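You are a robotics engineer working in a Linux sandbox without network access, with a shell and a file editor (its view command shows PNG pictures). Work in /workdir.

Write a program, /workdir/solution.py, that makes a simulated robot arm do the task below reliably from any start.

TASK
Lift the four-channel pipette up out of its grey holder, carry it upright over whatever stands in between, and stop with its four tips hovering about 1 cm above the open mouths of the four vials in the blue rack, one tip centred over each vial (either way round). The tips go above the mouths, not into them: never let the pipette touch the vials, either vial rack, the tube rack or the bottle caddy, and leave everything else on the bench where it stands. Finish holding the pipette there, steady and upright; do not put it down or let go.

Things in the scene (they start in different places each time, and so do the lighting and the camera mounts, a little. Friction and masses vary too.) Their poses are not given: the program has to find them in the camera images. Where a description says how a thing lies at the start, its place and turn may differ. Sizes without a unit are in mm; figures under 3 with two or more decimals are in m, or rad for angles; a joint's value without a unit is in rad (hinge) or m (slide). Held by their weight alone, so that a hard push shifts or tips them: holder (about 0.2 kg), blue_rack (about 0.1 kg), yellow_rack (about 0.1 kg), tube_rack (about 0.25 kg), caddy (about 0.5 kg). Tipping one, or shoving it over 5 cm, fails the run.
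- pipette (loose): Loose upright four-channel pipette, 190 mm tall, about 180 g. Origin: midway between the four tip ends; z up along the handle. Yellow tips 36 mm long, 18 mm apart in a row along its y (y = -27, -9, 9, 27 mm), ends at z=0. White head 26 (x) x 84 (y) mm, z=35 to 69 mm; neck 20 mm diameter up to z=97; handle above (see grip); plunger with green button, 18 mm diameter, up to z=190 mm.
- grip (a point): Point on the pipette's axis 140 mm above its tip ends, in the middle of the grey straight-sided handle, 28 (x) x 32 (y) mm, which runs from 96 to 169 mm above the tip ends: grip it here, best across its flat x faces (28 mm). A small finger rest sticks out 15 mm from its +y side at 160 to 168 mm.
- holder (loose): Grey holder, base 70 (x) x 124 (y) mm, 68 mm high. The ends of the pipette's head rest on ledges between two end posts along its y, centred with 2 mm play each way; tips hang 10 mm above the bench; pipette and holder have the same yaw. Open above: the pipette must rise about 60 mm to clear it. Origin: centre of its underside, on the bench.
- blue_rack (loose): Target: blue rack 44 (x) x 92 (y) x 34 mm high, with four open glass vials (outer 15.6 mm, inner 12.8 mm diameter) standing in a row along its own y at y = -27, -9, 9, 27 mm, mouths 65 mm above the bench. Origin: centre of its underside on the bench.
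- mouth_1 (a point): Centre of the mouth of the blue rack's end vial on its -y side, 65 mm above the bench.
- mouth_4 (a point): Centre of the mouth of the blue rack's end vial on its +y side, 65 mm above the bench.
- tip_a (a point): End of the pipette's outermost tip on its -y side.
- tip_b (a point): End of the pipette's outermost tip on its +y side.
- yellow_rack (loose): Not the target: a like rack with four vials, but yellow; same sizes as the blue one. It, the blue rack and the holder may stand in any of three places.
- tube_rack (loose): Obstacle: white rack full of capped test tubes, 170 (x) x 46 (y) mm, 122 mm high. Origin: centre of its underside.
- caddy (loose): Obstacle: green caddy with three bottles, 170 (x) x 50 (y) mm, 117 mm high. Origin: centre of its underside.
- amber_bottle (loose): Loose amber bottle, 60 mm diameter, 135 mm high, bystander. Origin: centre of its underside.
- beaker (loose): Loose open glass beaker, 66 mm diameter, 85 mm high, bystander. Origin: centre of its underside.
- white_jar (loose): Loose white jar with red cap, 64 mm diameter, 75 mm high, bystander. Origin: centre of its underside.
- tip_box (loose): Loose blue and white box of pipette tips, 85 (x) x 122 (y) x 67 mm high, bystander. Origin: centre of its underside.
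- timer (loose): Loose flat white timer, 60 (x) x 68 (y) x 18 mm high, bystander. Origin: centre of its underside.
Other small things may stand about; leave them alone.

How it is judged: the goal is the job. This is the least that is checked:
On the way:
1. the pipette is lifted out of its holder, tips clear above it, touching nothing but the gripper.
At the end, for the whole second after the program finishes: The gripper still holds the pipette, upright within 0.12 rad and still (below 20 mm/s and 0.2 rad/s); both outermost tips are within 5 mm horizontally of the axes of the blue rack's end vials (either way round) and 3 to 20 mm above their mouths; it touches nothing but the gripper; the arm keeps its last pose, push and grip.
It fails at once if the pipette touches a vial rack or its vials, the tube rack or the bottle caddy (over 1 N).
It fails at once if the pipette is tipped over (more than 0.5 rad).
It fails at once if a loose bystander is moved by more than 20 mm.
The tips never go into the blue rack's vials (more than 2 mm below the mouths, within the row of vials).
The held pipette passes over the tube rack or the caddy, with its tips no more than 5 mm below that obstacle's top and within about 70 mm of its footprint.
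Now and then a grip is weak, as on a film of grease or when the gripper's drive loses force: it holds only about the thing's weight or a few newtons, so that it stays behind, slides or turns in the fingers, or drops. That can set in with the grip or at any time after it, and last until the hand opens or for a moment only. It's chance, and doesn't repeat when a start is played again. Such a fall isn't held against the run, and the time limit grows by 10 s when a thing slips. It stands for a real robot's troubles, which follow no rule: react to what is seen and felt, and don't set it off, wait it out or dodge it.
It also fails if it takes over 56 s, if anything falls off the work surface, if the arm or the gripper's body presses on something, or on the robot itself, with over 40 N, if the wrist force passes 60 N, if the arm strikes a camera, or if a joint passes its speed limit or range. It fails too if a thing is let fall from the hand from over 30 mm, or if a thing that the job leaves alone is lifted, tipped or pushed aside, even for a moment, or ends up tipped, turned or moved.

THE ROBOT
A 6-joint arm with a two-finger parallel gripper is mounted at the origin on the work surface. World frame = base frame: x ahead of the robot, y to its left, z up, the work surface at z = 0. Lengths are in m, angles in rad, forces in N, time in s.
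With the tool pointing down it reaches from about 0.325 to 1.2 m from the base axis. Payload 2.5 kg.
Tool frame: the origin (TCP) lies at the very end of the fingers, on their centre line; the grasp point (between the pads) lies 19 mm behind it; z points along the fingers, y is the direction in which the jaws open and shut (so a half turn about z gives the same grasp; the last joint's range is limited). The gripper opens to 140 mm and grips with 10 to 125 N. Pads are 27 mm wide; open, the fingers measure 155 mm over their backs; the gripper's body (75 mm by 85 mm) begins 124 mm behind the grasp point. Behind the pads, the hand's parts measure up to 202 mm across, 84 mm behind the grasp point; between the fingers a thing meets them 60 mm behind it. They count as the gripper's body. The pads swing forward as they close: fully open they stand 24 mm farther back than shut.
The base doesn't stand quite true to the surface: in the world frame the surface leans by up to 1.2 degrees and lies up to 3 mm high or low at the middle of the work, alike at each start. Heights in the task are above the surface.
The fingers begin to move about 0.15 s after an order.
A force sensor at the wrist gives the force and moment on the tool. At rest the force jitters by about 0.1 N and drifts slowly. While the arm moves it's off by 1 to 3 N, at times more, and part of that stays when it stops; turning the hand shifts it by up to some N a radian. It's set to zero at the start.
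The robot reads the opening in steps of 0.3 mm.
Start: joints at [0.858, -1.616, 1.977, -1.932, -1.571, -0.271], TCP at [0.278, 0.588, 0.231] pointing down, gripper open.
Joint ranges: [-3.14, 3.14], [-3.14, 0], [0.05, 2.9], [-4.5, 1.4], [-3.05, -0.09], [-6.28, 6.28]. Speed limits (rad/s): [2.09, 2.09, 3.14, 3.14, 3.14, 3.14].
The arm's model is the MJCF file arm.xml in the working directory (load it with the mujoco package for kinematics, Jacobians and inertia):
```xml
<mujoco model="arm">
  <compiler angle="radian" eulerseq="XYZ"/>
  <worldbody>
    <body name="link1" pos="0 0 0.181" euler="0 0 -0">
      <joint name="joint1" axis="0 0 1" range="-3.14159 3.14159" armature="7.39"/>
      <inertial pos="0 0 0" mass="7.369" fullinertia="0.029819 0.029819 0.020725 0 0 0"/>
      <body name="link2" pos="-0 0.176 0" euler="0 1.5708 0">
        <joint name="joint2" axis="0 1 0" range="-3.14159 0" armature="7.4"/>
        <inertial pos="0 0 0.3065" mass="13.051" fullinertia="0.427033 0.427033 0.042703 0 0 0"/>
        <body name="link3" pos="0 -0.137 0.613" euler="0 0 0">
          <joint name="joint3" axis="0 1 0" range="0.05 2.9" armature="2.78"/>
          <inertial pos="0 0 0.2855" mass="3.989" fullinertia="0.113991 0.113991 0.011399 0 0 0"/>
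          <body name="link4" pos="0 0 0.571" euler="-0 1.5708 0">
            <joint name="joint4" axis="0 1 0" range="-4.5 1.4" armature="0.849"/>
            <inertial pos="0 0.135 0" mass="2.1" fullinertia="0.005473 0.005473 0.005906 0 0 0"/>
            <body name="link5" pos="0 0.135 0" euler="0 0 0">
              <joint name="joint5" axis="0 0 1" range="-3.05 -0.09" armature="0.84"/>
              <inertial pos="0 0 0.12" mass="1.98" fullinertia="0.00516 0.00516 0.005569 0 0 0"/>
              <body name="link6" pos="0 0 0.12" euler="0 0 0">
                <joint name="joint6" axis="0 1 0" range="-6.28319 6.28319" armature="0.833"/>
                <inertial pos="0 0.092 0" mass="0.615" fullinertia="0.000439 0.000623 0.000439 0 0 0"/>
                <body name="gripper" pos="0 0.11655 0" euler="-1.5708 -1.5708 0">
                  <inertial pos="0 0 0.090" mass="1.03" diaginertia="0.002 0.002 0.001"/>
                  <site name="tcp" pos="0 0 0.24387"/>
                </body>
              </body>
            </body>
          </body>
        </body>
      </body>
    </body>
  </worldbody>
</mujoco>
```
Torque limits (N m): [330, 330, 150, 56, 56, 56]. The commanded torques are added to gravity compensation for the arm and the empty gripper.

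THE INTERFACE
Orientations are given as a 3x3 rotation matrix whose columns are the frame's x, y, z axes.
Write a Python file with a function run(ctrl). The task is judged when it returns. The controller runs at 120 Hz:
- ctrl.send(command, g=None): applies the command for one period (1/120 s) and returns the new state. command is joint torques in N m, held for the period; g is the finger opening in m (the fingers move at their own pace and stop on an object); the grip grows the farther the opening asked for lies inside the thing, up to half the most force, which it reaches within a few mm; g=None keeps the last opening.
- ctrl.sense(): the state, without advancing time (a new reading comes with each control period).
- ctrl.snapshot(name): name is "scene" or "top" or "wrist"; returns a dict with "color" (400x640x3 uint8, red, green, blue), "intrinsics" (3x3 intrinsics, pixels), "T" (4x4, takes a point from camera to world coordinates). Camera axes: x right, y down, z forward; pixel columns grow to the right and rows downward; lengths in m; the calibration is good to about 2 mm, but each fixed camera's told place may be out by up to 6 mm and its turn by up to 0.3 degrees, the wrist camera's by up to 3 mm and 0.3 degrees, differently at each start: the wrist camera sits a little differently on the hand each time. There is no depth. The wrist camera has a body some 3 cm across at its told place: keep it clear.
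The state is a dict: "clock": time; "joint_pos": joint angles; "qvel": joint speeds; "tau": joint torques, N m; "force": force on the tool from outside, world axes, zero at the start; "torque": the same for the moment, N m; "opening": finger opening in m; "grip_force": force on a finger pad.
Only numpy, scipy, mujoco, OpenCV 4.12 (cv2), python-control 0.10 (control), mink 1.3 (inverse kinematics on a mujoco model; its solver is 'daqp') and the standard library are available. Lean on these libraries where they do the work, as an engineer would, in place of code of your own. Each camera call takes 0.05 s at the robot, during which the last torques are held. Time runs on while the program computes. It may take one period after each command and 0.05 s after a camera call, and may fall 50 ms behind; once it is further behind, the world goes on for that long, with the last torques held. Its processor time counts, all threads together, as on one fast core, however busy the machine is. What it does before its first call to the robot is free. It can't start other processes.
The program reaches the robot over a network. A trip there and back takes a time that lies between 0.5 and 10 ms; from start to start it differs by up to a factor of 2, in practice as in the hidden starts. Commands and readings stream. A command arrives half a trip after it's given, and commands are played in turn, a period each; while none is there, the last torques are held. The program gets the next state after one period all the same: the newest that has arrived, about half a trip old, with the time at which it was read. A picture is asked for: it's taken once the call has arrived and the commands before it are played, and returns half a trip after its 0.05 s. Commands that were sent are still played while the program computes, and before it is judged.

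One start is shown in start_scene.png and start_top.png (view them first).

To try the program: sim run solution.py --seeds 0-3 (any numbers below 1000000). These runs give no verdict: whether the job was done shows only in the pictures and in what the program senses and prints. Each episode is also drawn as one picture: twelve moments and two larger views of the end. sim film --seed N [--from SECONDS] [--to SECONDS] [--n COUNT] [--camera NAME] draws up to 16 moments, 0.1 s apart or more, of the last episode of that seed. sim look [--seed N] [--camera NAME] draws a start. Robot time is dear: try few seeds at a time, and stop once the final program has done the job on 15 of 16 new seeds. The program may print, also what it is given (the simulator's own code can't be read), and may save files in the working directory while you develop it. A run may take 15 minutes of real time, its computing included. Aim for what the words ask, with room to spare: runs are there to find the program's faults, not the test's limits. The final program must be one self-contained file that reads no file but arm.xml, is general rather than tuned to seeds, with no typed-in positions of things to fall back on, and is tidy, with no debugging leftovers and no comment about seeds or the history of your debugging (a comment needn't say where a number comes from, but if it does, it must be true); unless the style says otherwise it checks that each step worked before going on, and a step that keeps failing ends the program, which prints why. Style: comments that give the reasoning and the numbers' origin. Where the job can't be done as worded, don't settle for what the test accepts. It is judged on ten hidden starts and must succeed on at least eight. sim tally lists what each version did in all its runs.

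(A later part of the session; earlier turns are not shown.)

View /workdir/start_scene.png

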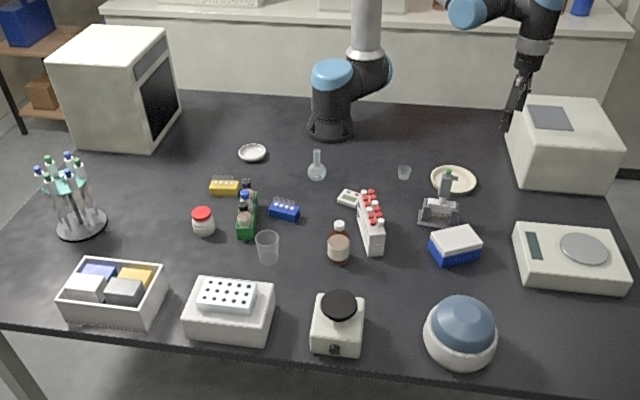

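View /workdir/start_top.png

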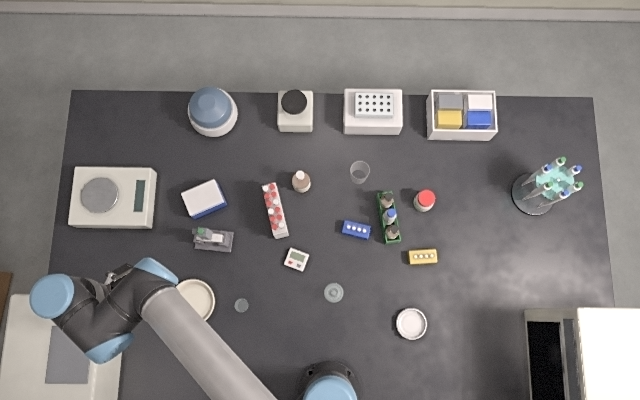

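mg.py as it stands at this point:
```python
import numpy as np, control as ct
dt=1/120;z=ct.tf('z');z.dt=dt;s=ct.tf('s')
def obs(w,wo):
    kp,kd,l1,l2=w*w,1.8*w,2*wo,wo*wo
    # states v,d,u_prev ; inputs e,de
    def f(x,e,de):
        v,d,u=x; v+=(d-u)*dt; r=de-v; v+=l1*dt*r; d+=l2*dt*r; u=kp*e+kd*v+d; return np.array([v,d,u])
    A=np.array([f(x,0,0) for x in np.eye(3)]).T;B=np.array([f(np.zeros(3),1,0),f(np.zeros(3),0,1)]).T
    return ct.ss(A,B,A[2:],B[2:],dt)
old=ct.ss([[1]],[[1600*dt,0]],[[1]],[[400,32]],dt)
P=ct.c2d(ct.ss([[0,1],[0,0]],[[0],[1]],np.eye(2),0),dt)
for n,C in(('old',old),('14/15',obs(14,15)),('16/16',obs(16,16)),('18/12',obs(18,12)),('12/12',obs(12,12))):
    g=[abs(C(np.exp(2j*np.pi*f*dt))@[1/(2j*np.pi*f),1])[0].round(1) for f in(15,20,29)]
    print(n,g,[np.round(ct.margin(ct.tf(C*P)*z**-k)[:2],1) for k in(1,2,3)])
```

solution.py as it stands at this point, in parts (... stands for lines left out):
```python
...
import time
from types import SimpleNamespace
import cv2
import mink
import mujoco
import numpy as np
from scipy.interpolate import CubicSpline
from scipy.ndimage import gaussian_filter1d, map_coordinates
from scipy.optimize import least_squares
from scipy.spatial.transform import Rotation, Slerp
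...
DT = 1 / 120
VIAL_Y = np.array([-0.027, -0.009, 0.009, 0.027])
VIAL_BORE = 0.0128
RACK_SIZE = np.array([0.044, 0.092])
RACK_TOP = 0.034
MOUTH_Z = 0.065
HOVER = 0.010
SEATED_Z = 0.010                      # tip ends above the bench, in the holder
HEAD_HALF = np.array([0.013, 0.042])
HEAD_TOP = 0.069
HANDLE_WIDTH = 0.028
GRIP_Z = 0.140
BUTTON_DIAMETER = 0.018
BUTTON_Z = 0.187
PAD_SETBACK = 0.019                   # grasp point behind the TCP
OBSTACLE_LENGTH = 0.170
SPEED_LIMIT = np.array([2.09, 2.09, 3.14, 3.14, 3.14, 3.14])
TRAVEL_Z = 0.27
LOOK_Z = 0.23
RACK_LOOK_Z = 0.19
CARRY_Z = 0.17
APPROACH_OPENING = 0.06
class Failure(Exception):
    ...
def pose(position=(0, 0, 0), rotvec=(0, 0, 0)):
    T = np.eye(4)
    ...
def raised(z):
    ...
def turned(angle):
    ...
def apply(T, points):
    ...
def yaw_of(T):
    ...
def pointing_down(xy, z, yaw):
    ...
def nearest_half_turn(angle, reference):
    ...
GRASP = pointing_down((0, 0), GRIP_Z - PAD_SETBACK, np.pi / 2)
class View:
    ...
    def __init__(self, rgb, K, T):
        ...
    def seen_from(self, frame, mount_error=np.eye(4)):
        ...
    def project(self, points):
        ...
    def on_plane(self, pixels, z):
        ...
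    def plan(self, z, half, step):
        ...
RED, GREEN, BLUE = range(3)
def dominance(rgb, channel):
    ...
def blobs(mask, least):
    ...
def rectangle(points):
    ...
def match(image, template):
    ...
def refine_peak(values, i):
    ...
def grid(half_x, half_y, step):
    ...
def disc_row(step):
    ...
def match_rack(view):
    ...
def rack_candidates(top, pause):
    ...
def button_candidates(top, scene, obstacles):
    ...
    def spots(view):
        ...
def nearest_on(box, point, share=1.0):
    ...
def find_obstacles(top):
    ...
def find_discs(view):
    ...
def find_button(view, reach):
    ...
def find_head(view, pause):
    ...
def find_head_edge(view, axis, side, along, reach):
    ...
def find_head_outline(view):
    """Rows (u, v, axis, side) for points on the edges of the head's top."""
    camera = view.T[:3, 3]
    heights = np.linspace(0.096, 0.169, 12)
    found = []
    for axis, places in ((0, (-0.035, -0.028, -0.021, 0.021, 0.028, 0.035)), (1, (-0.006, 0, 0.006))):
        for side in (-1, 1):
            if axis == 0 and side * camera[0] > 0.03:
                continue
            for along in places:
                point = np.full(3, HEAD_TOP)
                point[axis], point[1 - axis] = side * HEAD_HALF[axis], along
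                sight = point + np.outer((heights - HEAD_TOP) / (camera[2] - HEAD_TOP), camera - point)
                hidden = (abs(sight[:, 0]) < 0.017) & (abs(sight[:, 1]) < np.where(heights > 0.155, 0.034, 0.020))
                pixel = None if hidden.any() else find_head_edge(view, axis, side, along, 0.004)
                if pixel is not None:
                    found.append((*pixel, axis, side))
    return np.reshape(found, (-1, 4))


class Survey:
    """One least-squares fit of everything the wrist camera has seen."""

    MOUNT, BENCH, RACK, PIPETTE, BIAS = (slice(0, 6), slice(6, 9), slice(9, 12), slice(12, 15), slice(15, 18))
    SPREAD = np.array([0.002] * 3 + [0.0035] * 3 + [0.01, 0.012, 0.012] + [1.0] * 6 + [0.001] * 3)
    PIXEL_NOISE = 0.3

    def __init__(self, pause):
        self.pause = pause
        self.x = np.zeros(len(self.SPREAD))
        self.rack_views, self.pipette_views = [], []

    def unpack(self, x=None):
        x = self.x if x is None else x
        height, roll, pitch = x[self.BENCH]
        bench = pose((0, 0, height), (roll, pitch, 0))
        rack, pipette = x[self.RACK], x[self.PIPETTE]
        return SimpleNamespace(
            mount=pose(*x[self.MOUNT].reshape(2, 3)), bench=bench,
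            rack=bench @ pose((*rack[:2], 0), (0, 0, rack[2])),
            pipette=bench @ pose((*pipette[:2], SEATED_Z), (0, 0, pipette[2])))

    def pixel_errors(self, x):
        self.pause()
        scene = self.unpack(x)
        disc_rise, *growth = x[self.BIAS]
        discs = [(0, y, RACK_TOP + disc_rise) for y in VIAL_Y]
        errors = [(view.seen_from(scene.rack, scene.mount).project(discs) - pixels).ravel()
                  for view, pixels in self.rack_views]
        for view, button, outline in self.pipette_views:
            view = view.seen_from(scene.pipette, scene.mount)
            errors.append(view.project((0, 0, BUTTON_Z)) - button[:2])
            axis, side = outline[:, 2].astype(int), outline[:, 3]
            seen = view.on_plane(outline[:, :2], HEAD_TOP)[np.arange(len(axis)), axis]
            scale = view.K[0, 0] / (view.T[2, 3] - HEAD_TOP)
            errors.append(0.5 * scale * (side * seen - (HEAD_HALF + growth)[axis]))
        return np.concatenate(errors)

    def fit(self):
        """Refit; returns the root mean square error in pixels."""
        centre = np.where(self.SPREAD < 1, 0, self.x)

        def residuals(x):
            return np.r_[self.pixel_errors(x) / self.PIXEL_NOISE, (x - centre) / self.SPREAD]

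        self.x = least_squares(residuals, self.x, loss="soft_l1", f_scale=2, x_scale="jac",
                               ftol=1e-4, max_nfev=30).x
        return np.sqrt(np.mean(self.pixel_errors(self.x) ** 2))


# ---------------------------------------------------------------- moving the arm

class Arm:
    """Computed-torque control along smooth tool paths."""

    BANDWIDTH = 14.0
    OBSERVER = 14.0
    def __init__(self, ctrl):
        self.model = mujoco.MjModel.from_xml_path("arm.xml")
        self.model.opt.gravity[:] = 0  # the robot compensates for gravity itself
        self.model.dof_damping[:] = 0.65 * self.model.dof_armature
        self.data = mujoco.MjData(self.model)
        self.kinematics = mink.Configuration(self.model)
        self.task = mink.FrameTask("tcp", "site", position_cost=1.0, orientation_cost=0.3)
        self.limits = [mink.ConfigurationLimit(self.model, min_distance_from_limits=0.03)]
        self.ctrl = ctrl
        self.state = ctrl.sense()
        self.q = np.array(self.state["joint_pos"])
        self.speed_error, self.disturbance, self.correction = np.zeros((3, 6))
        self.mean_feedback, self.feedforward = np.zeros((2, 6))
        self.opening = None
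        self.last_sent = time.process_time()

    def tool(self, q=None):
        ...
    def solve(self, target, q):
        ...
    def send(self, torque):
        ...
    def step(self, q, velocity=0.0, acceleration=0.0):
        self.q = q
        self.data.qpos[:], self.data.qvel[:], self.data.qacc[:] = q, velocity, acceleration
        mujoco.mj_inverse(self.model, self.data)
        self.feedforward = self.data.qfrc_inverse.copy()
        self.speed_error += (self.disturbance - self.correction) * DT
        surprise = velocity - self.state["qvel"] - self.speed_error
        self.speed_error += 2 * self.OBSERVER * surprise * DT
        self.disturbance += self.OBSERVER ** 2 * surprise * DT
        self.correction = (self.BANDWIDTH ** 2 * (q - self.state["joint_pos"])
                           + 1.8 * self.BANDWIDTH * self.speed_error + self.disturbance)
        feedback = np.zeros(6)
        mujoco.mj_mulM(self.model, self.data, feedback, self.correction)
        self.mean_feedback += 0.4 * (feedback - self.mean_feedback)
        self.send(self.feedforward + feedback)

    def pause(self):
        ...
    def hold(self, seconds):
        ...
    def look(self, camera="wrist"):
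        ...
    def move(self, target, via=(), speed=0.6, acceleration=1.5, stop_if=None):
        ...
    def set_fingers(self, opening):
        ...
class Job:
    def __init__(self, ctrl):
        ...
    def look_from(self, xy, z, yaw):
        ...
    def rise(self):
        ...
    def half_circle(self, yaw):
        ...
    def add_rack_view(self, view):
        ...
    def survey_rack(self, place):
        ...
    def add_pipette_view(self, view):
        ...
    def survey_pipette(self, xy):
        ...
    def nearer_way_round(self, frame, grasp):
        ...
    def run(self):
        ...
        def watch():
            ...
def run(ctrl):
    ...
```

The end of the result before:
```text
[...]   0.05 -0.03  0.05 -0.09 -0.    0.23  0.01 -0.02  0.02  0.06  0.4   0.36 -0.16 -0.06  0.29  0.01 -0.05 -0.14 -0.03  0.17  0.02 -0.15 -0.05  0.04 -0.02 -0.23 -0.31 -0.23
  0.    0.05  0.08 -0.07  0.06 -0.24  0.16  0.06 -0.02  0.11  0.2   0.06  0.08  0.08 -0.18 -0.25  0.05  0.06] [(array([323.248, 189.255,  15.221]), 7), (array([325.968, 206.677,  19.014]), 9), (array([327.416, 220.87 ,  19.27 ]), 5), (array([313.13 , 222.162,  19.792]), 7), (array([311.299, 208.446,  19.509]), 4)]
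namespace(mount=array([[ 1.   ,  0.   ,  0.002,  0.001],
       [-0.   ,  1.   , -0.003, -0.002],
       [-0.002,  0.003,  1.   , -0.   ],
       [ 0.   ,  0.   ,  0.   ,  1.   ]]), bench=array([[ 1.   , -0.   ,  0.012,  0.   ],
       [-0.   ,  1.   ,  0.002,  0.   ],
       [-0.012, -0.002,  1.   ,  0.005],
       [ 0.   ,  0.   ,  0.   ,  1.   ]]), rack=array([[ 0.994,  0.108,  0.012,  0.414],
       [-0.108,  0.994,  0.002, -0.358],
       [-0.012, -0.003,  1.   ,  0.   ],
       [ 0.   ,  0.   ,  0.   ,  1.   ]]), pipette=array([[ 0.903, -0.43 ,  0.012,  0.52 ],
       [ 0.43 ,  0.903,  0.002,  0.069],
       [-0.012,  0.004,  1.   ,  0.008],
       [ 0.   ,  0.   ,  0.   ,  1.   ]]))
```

```bash
cd /workdir; cat > mg.py <<'E'
import numpy as np
dt=1/120
def loop(w,wo,k):
    kp,kd,l1,l2=w*w,1.8*w,2*wo,wo*wo
    def f(x):
        e,de,v,d,*u=x
        v+=(d-u[1])*dt;r=de-v;v+=l1*dt*r;d+=l2*dt*r
        un=kp*(e+v*dt)+kd*(v+(d-u[0])*dt)+d
        u=[un]+u;a=-u[k]
        return np.array([e+de*dt+a*dt*dt/2,de+a*dt,v,d,*u[:4]])
    p=np.linalg.eigvals(np.array([f(x) for x in np.eye(8)]).T);s=np.log(p[abs(p)>.3].astype(complex))/dt
    return (-s.real/abs(s)).min().round(2)
for w,wo in((14,14),(14,10),(16,10),(12,12),(14,8)):print(w,wo,[loop(w,wo,k) for k in range(5)],(3.6*w*wo+wo*wo+w*w)/182)
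E
python mg.py
python - <<'E'
s=open('solution.py').read()
def rep(a,b,c):
    global s
    i=s.index(a);j=s.index(b,i);s=s[:i]+c+s[j:]
rep('        self.speed_error += (self.dist','        self.mean_feedback +=','''        played, under_way = self.corrections
        self.speed_error += (self.disturbance - played) * DT
        surprise = velocity - self.state["qvel"] - self.speed_error
        self.speed_error += 2 * self.OBSERVER * surprise * DT
        self.disturbance += self.OBSERVER ** 2 * surprise * DT
        error = q - self.state["joint_pos"] + self.speed_error * DT
        speed_error = self.speed_error + (self.disturbance - under_way) * DT
        w = self.BANDWIDTH
        correction = w * w * error + 1.8 * w * speed_error + self.disturbance
        self.corrections = under_way, correction
        feedback = np.zeros(6)
        mujoco.mj_mulM(self.model, self.data, feedback, correction)
''')
s=s.replace("self.speed_error, self.disturbance, self.correction = np.zeros((3, 6))","self.speed_error, self.disturbance, *self.corrections = np.zeros((4, 6))").replace("OBSERVER = 14.0","OBSERVER = 10.0")
s=s.replace("+ [0.001] * 3)","+ [0.004, 0.001, 0.001])")
open('solution.py','w').write(s)
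E
cat solution.py rec.py > dev.py; sim run dev.py --seeds 0
```

```text
14 14 [np.float64(0.74), np.float64(0.92), np.float64(0.55), np.float64(0.3), np.float64(0.12)] 6.030769230769231
14 10 [np.float64(0.77), np.float64(0.92), np.float64(0.59), np.float64(0.37), np.float64(0.2)] 4.395604395604396
16 10 [np.float64(0.78), np.float64(0.93), np.float64(0.57), np.float64(0.33), np.float64(0.16)] 5.1208791208791204
12 12 [np.float64(0.75), np.float64(0.92), np.float64(0.6), np.float64(0.37), np.float64(0.2)] 4.430769230769231
14 8 [np.float64(0.8), np.float64(0.92), np.float64(0.62), np.float64(0.42), np.float64(0.25)] 3.6439560439560443
seed 0: ran (23.28 s)
  peaks (forces smoothed over 0.04 s; joint_speed as a share of its limit): {'wrist_N': 5.07, 'joint_speed': 0.75}
  printed:
    [0.13 0.87 0.17]
    [[ 0.703  0.025 -2.873]] [[ 0.47  -0.357]
     [ 0.647 -0.67 ]
     [ 0.726 -0.716]
     [ 0.649 -0.763]] [namespace(centre=array([0.44421041, 0.18192218]), size=array([0.04244144, 0.14438438]), axis=array([0.9351895, 0.3541477])), namespace(centre=array([ 0.51304042, -0.15831034]), size=array([0.06826932, 0.18260472]), axis=array([0.94170128, 0.33645013]))]
    12.5333 0.06734396525187204 [-1.800e+00 -1.900e+00 -2.000e-01  3.200e+00  3.800e+00  1.200e+00
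      4.700e+00  5.300e+00  7.800e+00  6.968e+02  2.410e+01 -2.865e+03
      4.638e+02 -3.569e+02 -7.774e+02  4.900e+00  0.000e+00  1.000e-01]
    d/r7979491922.pkl rms 0.07 -1.8 -1.9 -0.2 3.2 3.8 1.2 4.7 5.3 7.8 696.8 24.1 -2865.0 463.8 -356.9 -777.4 4.9 0.0 0.1
seed 0 drawn, picture: /workdir/pics/film_6_0.png
1 run
```

View /workdir/pics/film_6_0.png

```bash
cd /workdir; python -c "
import cv2,numpy as np,pickle
np.set_printoptions(precision=3,suppress=True,linewidth=170)
D=pickle.load(open('d/r7979491922.pkl','rb'));P=D['P'];print([(i,p[0][0],p[1]['clock']) for i,p in enumerate(P)])
im=[cv2.resize(P[i][2]['color'][130:330,240:400,::-1],None,fx=3,fy=3,interpolation=cv2.INTER_CUBIC) for i in (10,11,16,20,25,-9,-3)]
im.append(cv2.resize(P[-2][2]['color'][170:270,270:350,::-1],None,fx=6,fy=6,interpolation=cv2.INTER_CUBIC))
cv2.imwrite('m.png',np.vstack([np.hstack(im[i:i+4]) for i in (0,4)]))
S=D['S']
for r in S[S[:,0]>13.5][::14]:print(r[0],r[7:])"
```

View /workdir/m.png

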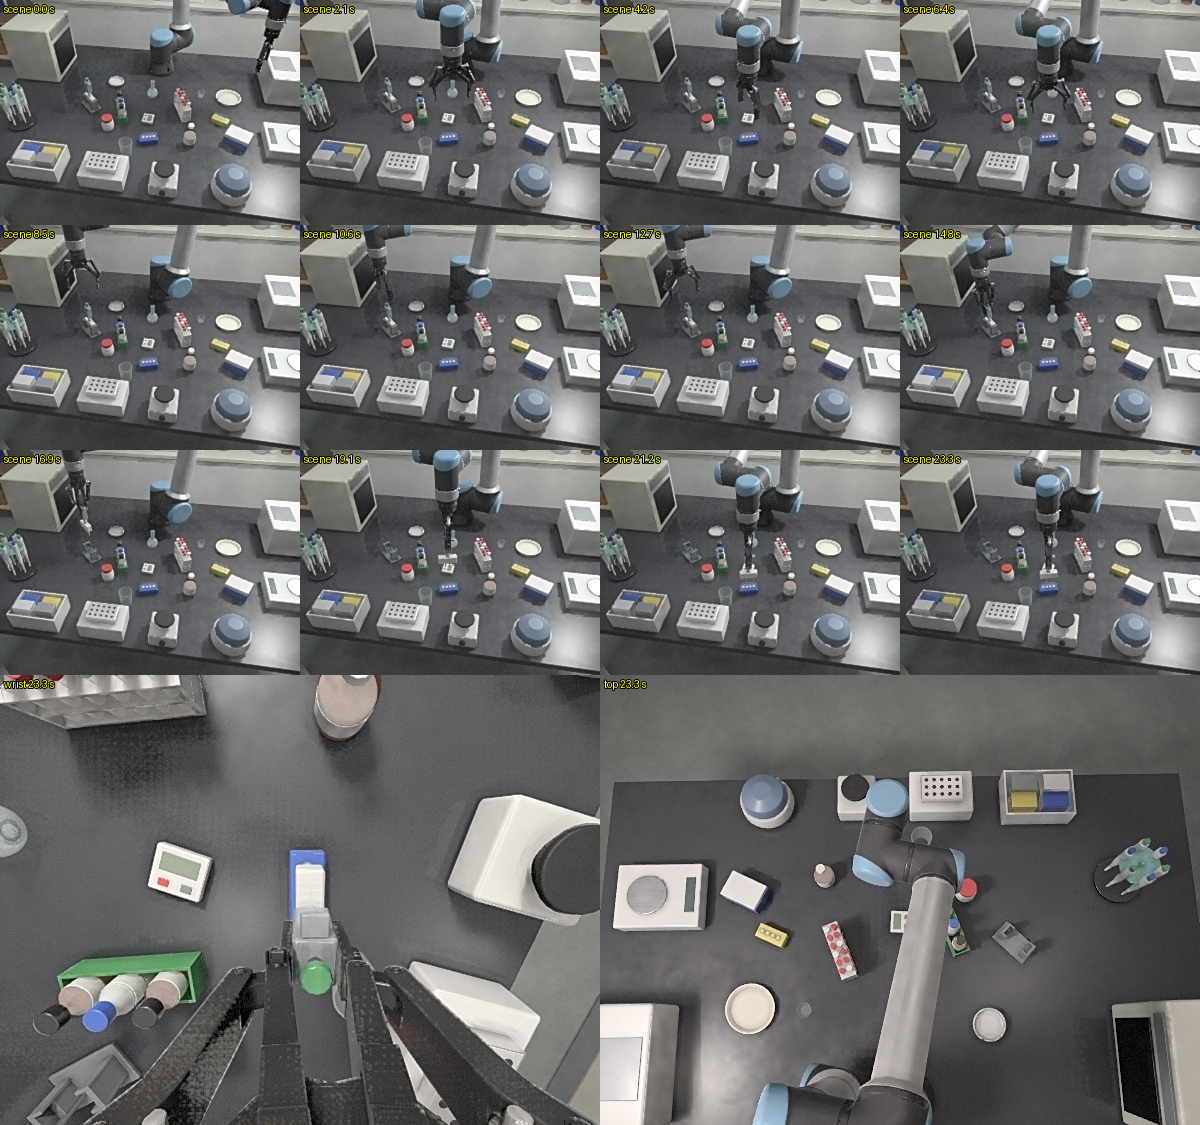

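```text
[(0, 't', 0.075), (1, 's', 0.1417), (2, 'w', 2.575), (3, 'w', 3.3917), (4, 'w', 4.9083), (5, 'w', 6.4167), (6, 'w', 8.5583), (7, 'w', 9.4667), (8, 'w', 10.9833), (9, 'w', 12.5083), (10, 'w', 14.5417), (11, 'w', 15.1667), (12, 'w', 15.2417), (13, 'w', 15.575), (14, 'w', 15.9), (15, 'w', 16.2333), (16, 'w', 16.5583), (17, 'w', 16.8833), (18, 'w', 17.2083), (19, 'w', 17.5333), (20, 'w', 17.8583), (21, 'w', 18.1833), (22, 'w', 18.5167), (23, 'w', 18.8417), (24, 'w', 19.175), (25, 'w', 19.5), (26, 'w', 19.8333), (27, 'w', 20.1583), (28, 'w', 20.4833), (29, 'w', 21.1167), (30, 's', 21.2833), (31, 't', 21.45)]
13.5083 [ 0.238  0.578  0.653 -0.002 -0.026  0.006  0.06   0.     0.06 ]
13.625 [-0.479  0.021 -0.171 -0.02  -0.037 -0.003  0.06   0.     0.06 ]
13.7417 [-0.462  0.187  0.647 -0.017 -0.027  0.     0.06   0.     0.06 ]
13.8583 [-0.506  0.011 -0.2   -0.01  -0.032  0.003  0.06   0.     0.06 ]
13.975 [-0.837 -0.002  1.622 -0.001 -0.03  -0.011  0.06   0.     0.06 ]
14.0917 [-0.344  0.203  0.222 -0.02  -0.027 -0.002  0.06   0.     0.06 ]
14.2083 [ 0.704 -0.104 -0.087 -0.019 -0.013  0.002  0.06   0.     0.06 ]
14.325 [ 0.526  0.011 -0.104 -0.017 -0.033 -0.005  0.06   0.     0.06 ]
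14.4417 [ 0.445  0.004  0.078 -0.024 -0.029 -0.01   0.06   0.     0.06 ]
14.6167 [ 0.396 -0.192  0.3   -0.027 -0.027  0.     0.06   0.     0.015]
14.7333 [ 0.502 -0.115  0.13  -0.024 -0.024 -0.007  0.054  0.     0.015]
14.85 [-0.323  1.213  6.348  0.663  0.345  0.004  0.027 61.874  0.015]
14.9667 [ 0.121 -0.164 15.07  -0.266 -0.153 -0.015  0.027 63.544  0.015]
15.0833 [-0.036  0.821 -2.769  0.121  0.018  0.001  0.027 61.373  0.015]
15.325 [ 0.166 -0.195 -2.424 -0.04  -0.039 -0.009  0.027 61.424  0.015]
15.4417 [ 0.436 -0.062 -2.688 -0.012 -0.017 -0.011  0.027 61.389  0.015]
15.625 [ 1.631  0.115 -2.654 -0.041 -0.059 -0.007  0.027 61.269  0.015]
15.7417 [ 1.646 -0.065 -2.28  -0.027 -0.029 -0.003  0.027 61.269  0.015]
15.9167 [ 1.283  0.145 -3.483 -0.019 -0.029 -0.     0.027 61.269  0.015]
16.0333 [ 1.131 -0.379 -2.116 -0.031 -0.029  0.     0.027 61.268  0.015]
16.15 [ 1.157  0.004 -3.078 -0.027 -0.033 -0.011  0.027 61.269  0.015]
16.3333 [ 1.047 -0.264 -2.19  -0.029 -0.034 -0.004  0.027 61.271  0.015]
16.45 [-0.787 -0.759 -2.056 -0.023 -0.034  0.004  0.027 61.272  0.015]
16.625 [ 0.52   0.052 -2.459 -0.031 -0.036 -0.007  0.027 61.274  0.015]
16.7417 [ 0.432  0.166 -1.898 -0.018 -0.035  0.005  0.027 61.274  0.015]
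16.9167 [ 0.418 -0.208 -2.305 -0.023 -0.029  0.003  0.027 61.274  0.015]
17.0333 [ 0.304 -0.289 -1.738 -0.025 -0.039 -0.02   0.027 61.275  0.015]
17.15 [ 0.139 -0.267 -2.305 -0.014 -0.024 -0.006  0.027 61.275  0.015]
17.325 [-0.117 -0.408 -2.566 -0.097  0.021 -0.003  0.027 61.275  0.015]
17.4417 [-0.248 -1.271 -3.238 -0.177  0.051 -0.003  0.027 61.277  0.015]
17.6167 [ 0.278  0.233 -2.686 -0.211  0.085 -0.003  0.027 61.282  0.015]
17.7333 [-1.289 -0.469 -2.587 -0.184  0.083  0.001  0.027 61.29   0.015]
17.9083 [-0.254  0.833 -2.879 -0.161  0.079  0.     0.027 61.309  0.015]
18.025 [-2.292 -0.698 -3.254 -0.11   0.03   0.001  0.027 61.318  0.015]
18.2 [-1.3   -2.559 -4.073 -0.057  0.005  0.004  0.027 61.322  0.015]
18.3167 [-0.203  1.272 -1.813 -0.011 -0.011  0.01   0.027 61.324  0.015]
18.4333 [-1.866  0.887 -1.662  0.035 -0.043  0.014  0.027 61.326  0.015]
18.6167 [-0.596  2.56  -1.989  0.11  -0.06  -0.003  0.027 61.328  0.015]
18.7333 [-0.216  0.729 -1.22   0.115 -0.08   0.     0.027 61.329  0.015]
18.9083 [ 0.185  0.843 -2.268  0.142 -0.094 -0.002  0.027 61.33   0.015]
19.025 [-0.989  0.236 -2.602  0.123 -0.076  0.002  0.027 61.329  0.015]
19.2083 [-1.1    0.211 -2.047  0.027 -0.037 -0.003  0.027 61.326  0.015]
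19.325 [-1.045 -0.003 -2.415 -0.038  0.026  0.004  0.027 61.324  0.015]
19.4417 [-1.168  0.126 -1.92  -0.031  0.012  0.014  0.027 61.323  0.015]
19.6167 [-0.72   0.316 -1.497 -0.013  0.017 -0.002  0.027 61.323  0.015]
19.7333 [-1.651 -0.041 -1.276 -0.02   0.014 -0.01   0.027 61.324  0.015]
19.9167 [-1.205 -0.9   -1.926 -0.036  0.015  0.002  0.027 61.324  0.015]
20.0333 [-1.113 -0.465 -2.822 -0.022  0.024  0.004  0.027 61.324  0.015]
20.2083 [-1.515 -0.101 -2.389 -0.023  0.007 -0.003  0.027 61.325  0.015]
20.325 [-0.643  0.057 -3.078 -0.027  0.008 -0.004  0.027 61.325  0.015]
20.5 [-0.964 -0.178 -2.522 -0.027  0.045  0.006  0.027 61.323  0.015]
20.6167 [-0.755 -0.091 -2.308 -0.03   0.027 -0.005  0.027 61.323  0.015]
20.7333 [-1.035  0.13  -2.414 -0.036  0.02  -0.003  0.027 61.323  0.015]
20.85 [-0.966 -0.193 -1.951 -0.031  0.023 -0.011  0.027 61.324  0.015]
20.9667 [-0.852 -0.118 -2.238 -0.034  0.02   0.002  0.027 61.323  0.015]
21.1417 [-1.005  0.001 -1.992 -0.028  0.006 -0.002  0.027 61.323  0.015]
21.3167 [-0.907  0.151 -2.551 -0.029  0.01  -0.005  0.027 61.324  0.015]
21.4917 [-0.998  0.016 -2.161 -0.013  0.006  0.007  0.027 61.323  0.015]
```

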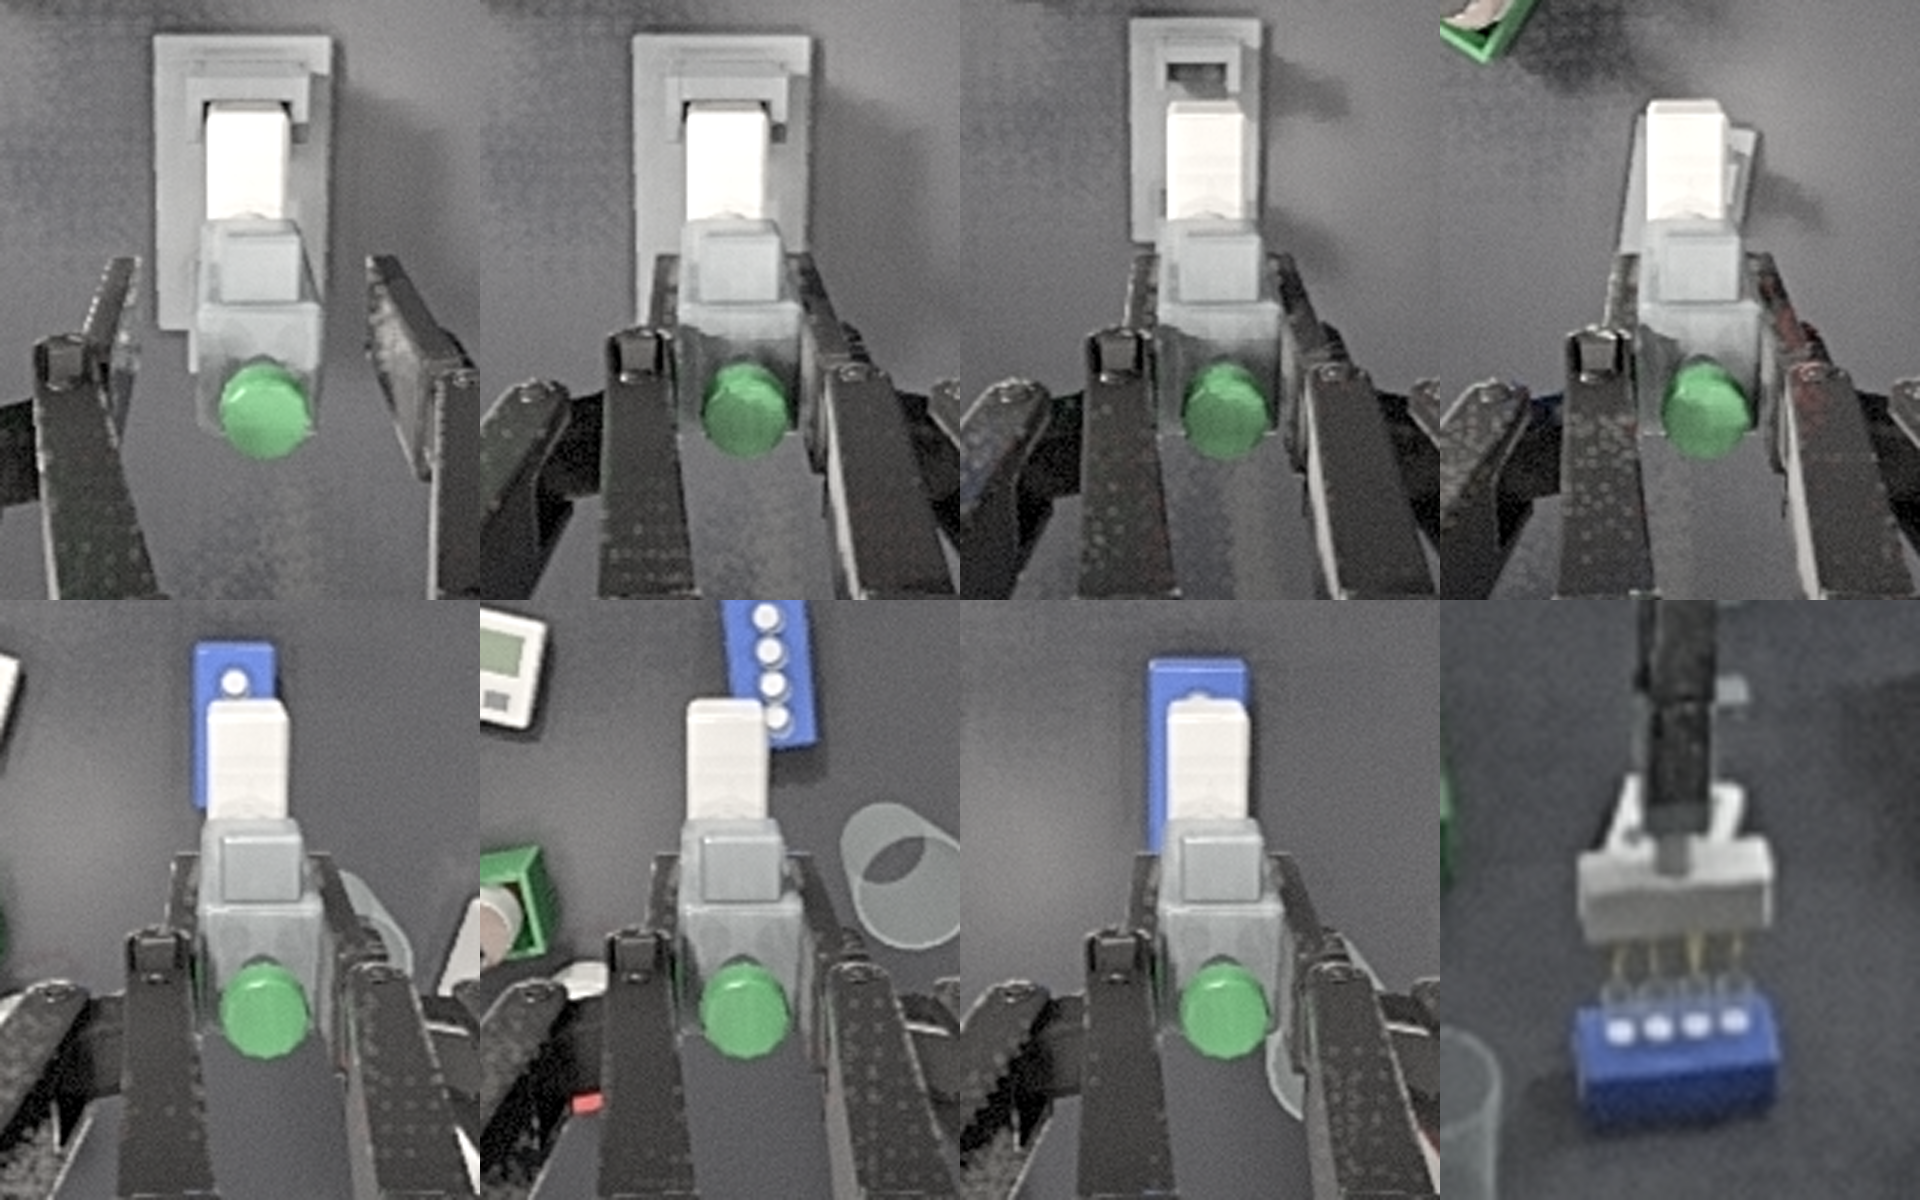

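```bash
cd /workdir; cat > t2.py <<'E'
import solution as S
from solution import *
import pickle,glob,sys
np.set_printoptions(precision=2,suppress=True,linewidth=170)
W=lambda v:View(v['color'],v['intrinsics'],v['T'])
def load(f):
    D=pickle.load(open(f,'rb'));s=Survey(lambda:0);s.x=D['x'];V=[W(p[2]) for p in D['P']]
    g=lambda T:next(v for v in V if np.allclose(v.T,T,atol=1e-9))
    s.rack_views=[(g(T),p) for T,p in D['rv']];s.pipette_views=[(g(T),b,o) for T,b,o in D['pv']]
    return D,s,V
def rim(s):
    sc=s.unpack();a=np.linspace(0,6.28,60);zs=np.arange(.055,.078,.0005);R=[]
    for z in zs:
        r=0
        for v,_ in s.rack_views[1:]:
            v=v.seen_from(sc.rack,sc.mount)
            for y in VIAL_Y:
                d=np.array([0,y])-v.T[:2,3];aa=np.arctan2(d[1],d[0])+np.linspace(-1.1,1.1,20)
                if abs(d[0])<.05 and y*d[1]<abs(d[1])*.02: continue
                for rad,w in((.0071,2),(.0055,-1),(.0087,-1)):
                    p=v.project(np.c_[rad*np.cos(aa),y+rad*np.sin(aa),0*aa+z]);r+=w*map_coordinates(v.rgb[...,1],p.T[::-1],order=1,output=float).mean()
        R.append(r)
    return zs[np.argmax(R)]*1e3
if __name__=='__main__':
  for f in sys.argv[1:]:
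    D,s,V=load(f)
    for bz in(.183,.185,.187,.189):
        S.BUTTON_Z=bz;print(bz,s.fit().round(4),s.x*1e3,'rim',rim(s))
    S.BUTTON_Z=.186;s.fit();sc=s.unpack()
    v0=V[10].seen_from(sc.pipette,sc.mount);print(v0.T[:3,3]*1e3,v0.project((0,0,.186)),18*292.8/1e3/np.linalg.norm(v0.T[:3,3]-(0,0,.186)))
    sd=np.sign(v0.T[1,3]);print(v0.project([(0,sd*.042,.069),(0,sd*.042,.035)]))
    for v in V[10:-2]:
        v=View(v.rgb,v.K,v0.T);print(find_button(v,.03),find_head_edge(v,1,sd,0,.008))
E
python t2.py d/r7979491922.pkl
```

```text
0.183 0.0975 [   -1.86    -2.32    -0.19     1.61     4.05     1.23     8.59     5.09     8.37   696.73    24.07 -2864.99   463.74  -356.9   -776.17     2.2     -0.15     0.18] rim 59.00000000000001
0.185 0.0778 [   -1.84    -2.1     -0.22     2.38     3.95     1.21     6.63     5.21     8.06   696.74    24.09 -2864.98   463.78  -356.88  -776.8      3.56    -0.07     0.16] rim 60.50000000000001
0.187 0.0673 [   -1.8     -1.85    -0.25     3.2      3.83     1.17     4.69     5.28     7.79   696.75    24.11 -2864.96   463.81  -356.87  -777.39     4.93     0.       0.15] rim 62.00000000000001
0.189 0.0694 [   -1.77    -1.59    -0.27     4.06     3.72     1.14     2.76     5.31     7.56   696.76    24.13 -2864.93   463.84  -356.87  -777.97     6.31     0.08     0.14] rim 63.5
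[ -9.44  85.32 344.73] [327.88 267.64] 29.206343368387696
[[321.79 167.36]
 [320.72 162.37]]
[327.92 266.67  30.97] [321.79 166.85]
[328.33 266.01  31.21] [321.79 166.85]
[328.31 266.02  31.25] [321.79 166.82]
[328.32 266.03  31.18] [321.8  166.65]
[328.28 266.1   31.21] [321.82 162.62]
[328.39 266.31  31.16] [321.82 162.78]
[328.2  266.37  31.06] [321.82 163.  ]
[328.26 266.27  31.18] [321.82 163.04]
[328.27 266.31  31.22] [321.79 167.28]
[328.23 266.37  31.17] [321.82 162.98]
[328.15 266.35  31.2 ] [321.82 162.93]
[328.1  266.45  31.52] [321.82 162.41]
[327.8  266.65  31.58] [321.82 162.59]
[327.77 266.78  31.4 ] [321.82 162.49]
[327.77 266.86  31.26] [321.82 162.66]
[327.74 266.89  31.25] [321.82 162.74]
[327.78 266.91  31.3 ] [321.82 163.02]
[327.76 266.94  31.33] [321.84 160.1 ]
[327.84 266.98  31.35] [321.82 162.06]
[327.81 266.96  31.34] [321.82 162.15]
```

```bash
cd /workdir; cat > ob.py <<'E'

def _r(self):
    arm=self.arm;top,side=arm.look('top'),arm.look('scene')
    racks=rack_candidates(top,arm.pause);ob=find_obstacles(top);arm.hold(.05);b=button_candidates(top,side,ob)
    self.survey_rack(racks[0]);self.survey_pipette(b[0]);sc=self.survey.unpack()
    for F,z,d in((sc.pipette,.19,.10),(sc.rack,.05,.24)):
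        if F[0,0]<0:F=F@turned(np.pi)
        arm.move(pointing_down(F[:2,3],.3,yaw_of(F)))
        arm.move(F@pose((0,0,z),(0,.8,0))@pointing_down((0,0),d,0));arm.hold(.4);arm.look()
        arm.move(pointing_down(F[:2,3],.3,yaw_of(F)))
Job.run=_r
E
cat solution.py ob.py rec.py > dev.py; sim run dev.py --seeds 1; cat > t3.py <<'E'
from t2 import *
import os
D,s,V=load(max(glob.glob('d/r*'),key=os.path.getmtime));sc=s.unpack();ims=[];print(rim(s))
a=np.linspace(0,6.28,24);circ=lambda y,z,r:np.c_[r*np.cos(a),y+r*np.sin(a),0*a+z]
box=lambda x,y,z:np.array([(i*x,j*y,z) for i in(-1,1) for j in np.linspace(-1,1,12)])
for v,F,c,P,k in((V[10],sc.pipette,.11,[circ(0,.19,.009),box(.013,.042,.069),box(.013,.042,.035),box(.014,.016,.169),box(.014,.016,.096),np.array([(0,y,0) for y in VIAL_Y])],6),(V[11],sc.rack,.04,[circ(y,.065,.0071) for y in VIAL_Y[::2]]+[circ(y,.034+s.x[15],.0064) for y in VIAL_Y[::2]]+[box(.022,.046,.034),box(.022,.046,0)],12)):
    v=v.seen_from(F,sc.mount);h=480//k;o=v.project((0,0,c)).astype(int)-h
    im=cv2.resize(v.rgb[o[1]:o[1]+2*h,o[0]:o[0]+2*h,::-1],None,fx=k,fy=k,interpolation=cv2.INTER_CUBIC)
    for p in v.project(np.vstack(P)):cv2.circle(im,tuple(((p-o+.5)*k).astype(int)),1,(0,0,255),-1)
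    ims.append(im)
cv2.imwrite('m.png',np.hstack(ims))
E
python t3.py
```

View /workdir/m.png

```text
seed 1: ran (23.18 s)
  peaks (forces smoothed over 0.04 s; joint_speed as a share of its limit): {'wrist_N': 4.07, 'joint_speed': 0.75}
  printed:
    [0.12 0.07 0.85]
    d/r8577158360.pkl rms 0.08 1.3 -2.0 -0.3 1.9 1.5 -0.3 3.4 0.6 10.7 414.5 -357.8 -108.3 520.3 68.8 437.4 6.6 -0.1 -0.1
seed 1 drawn, picture: /workdir/pics/film_7_1.png
1 run
64.0
```

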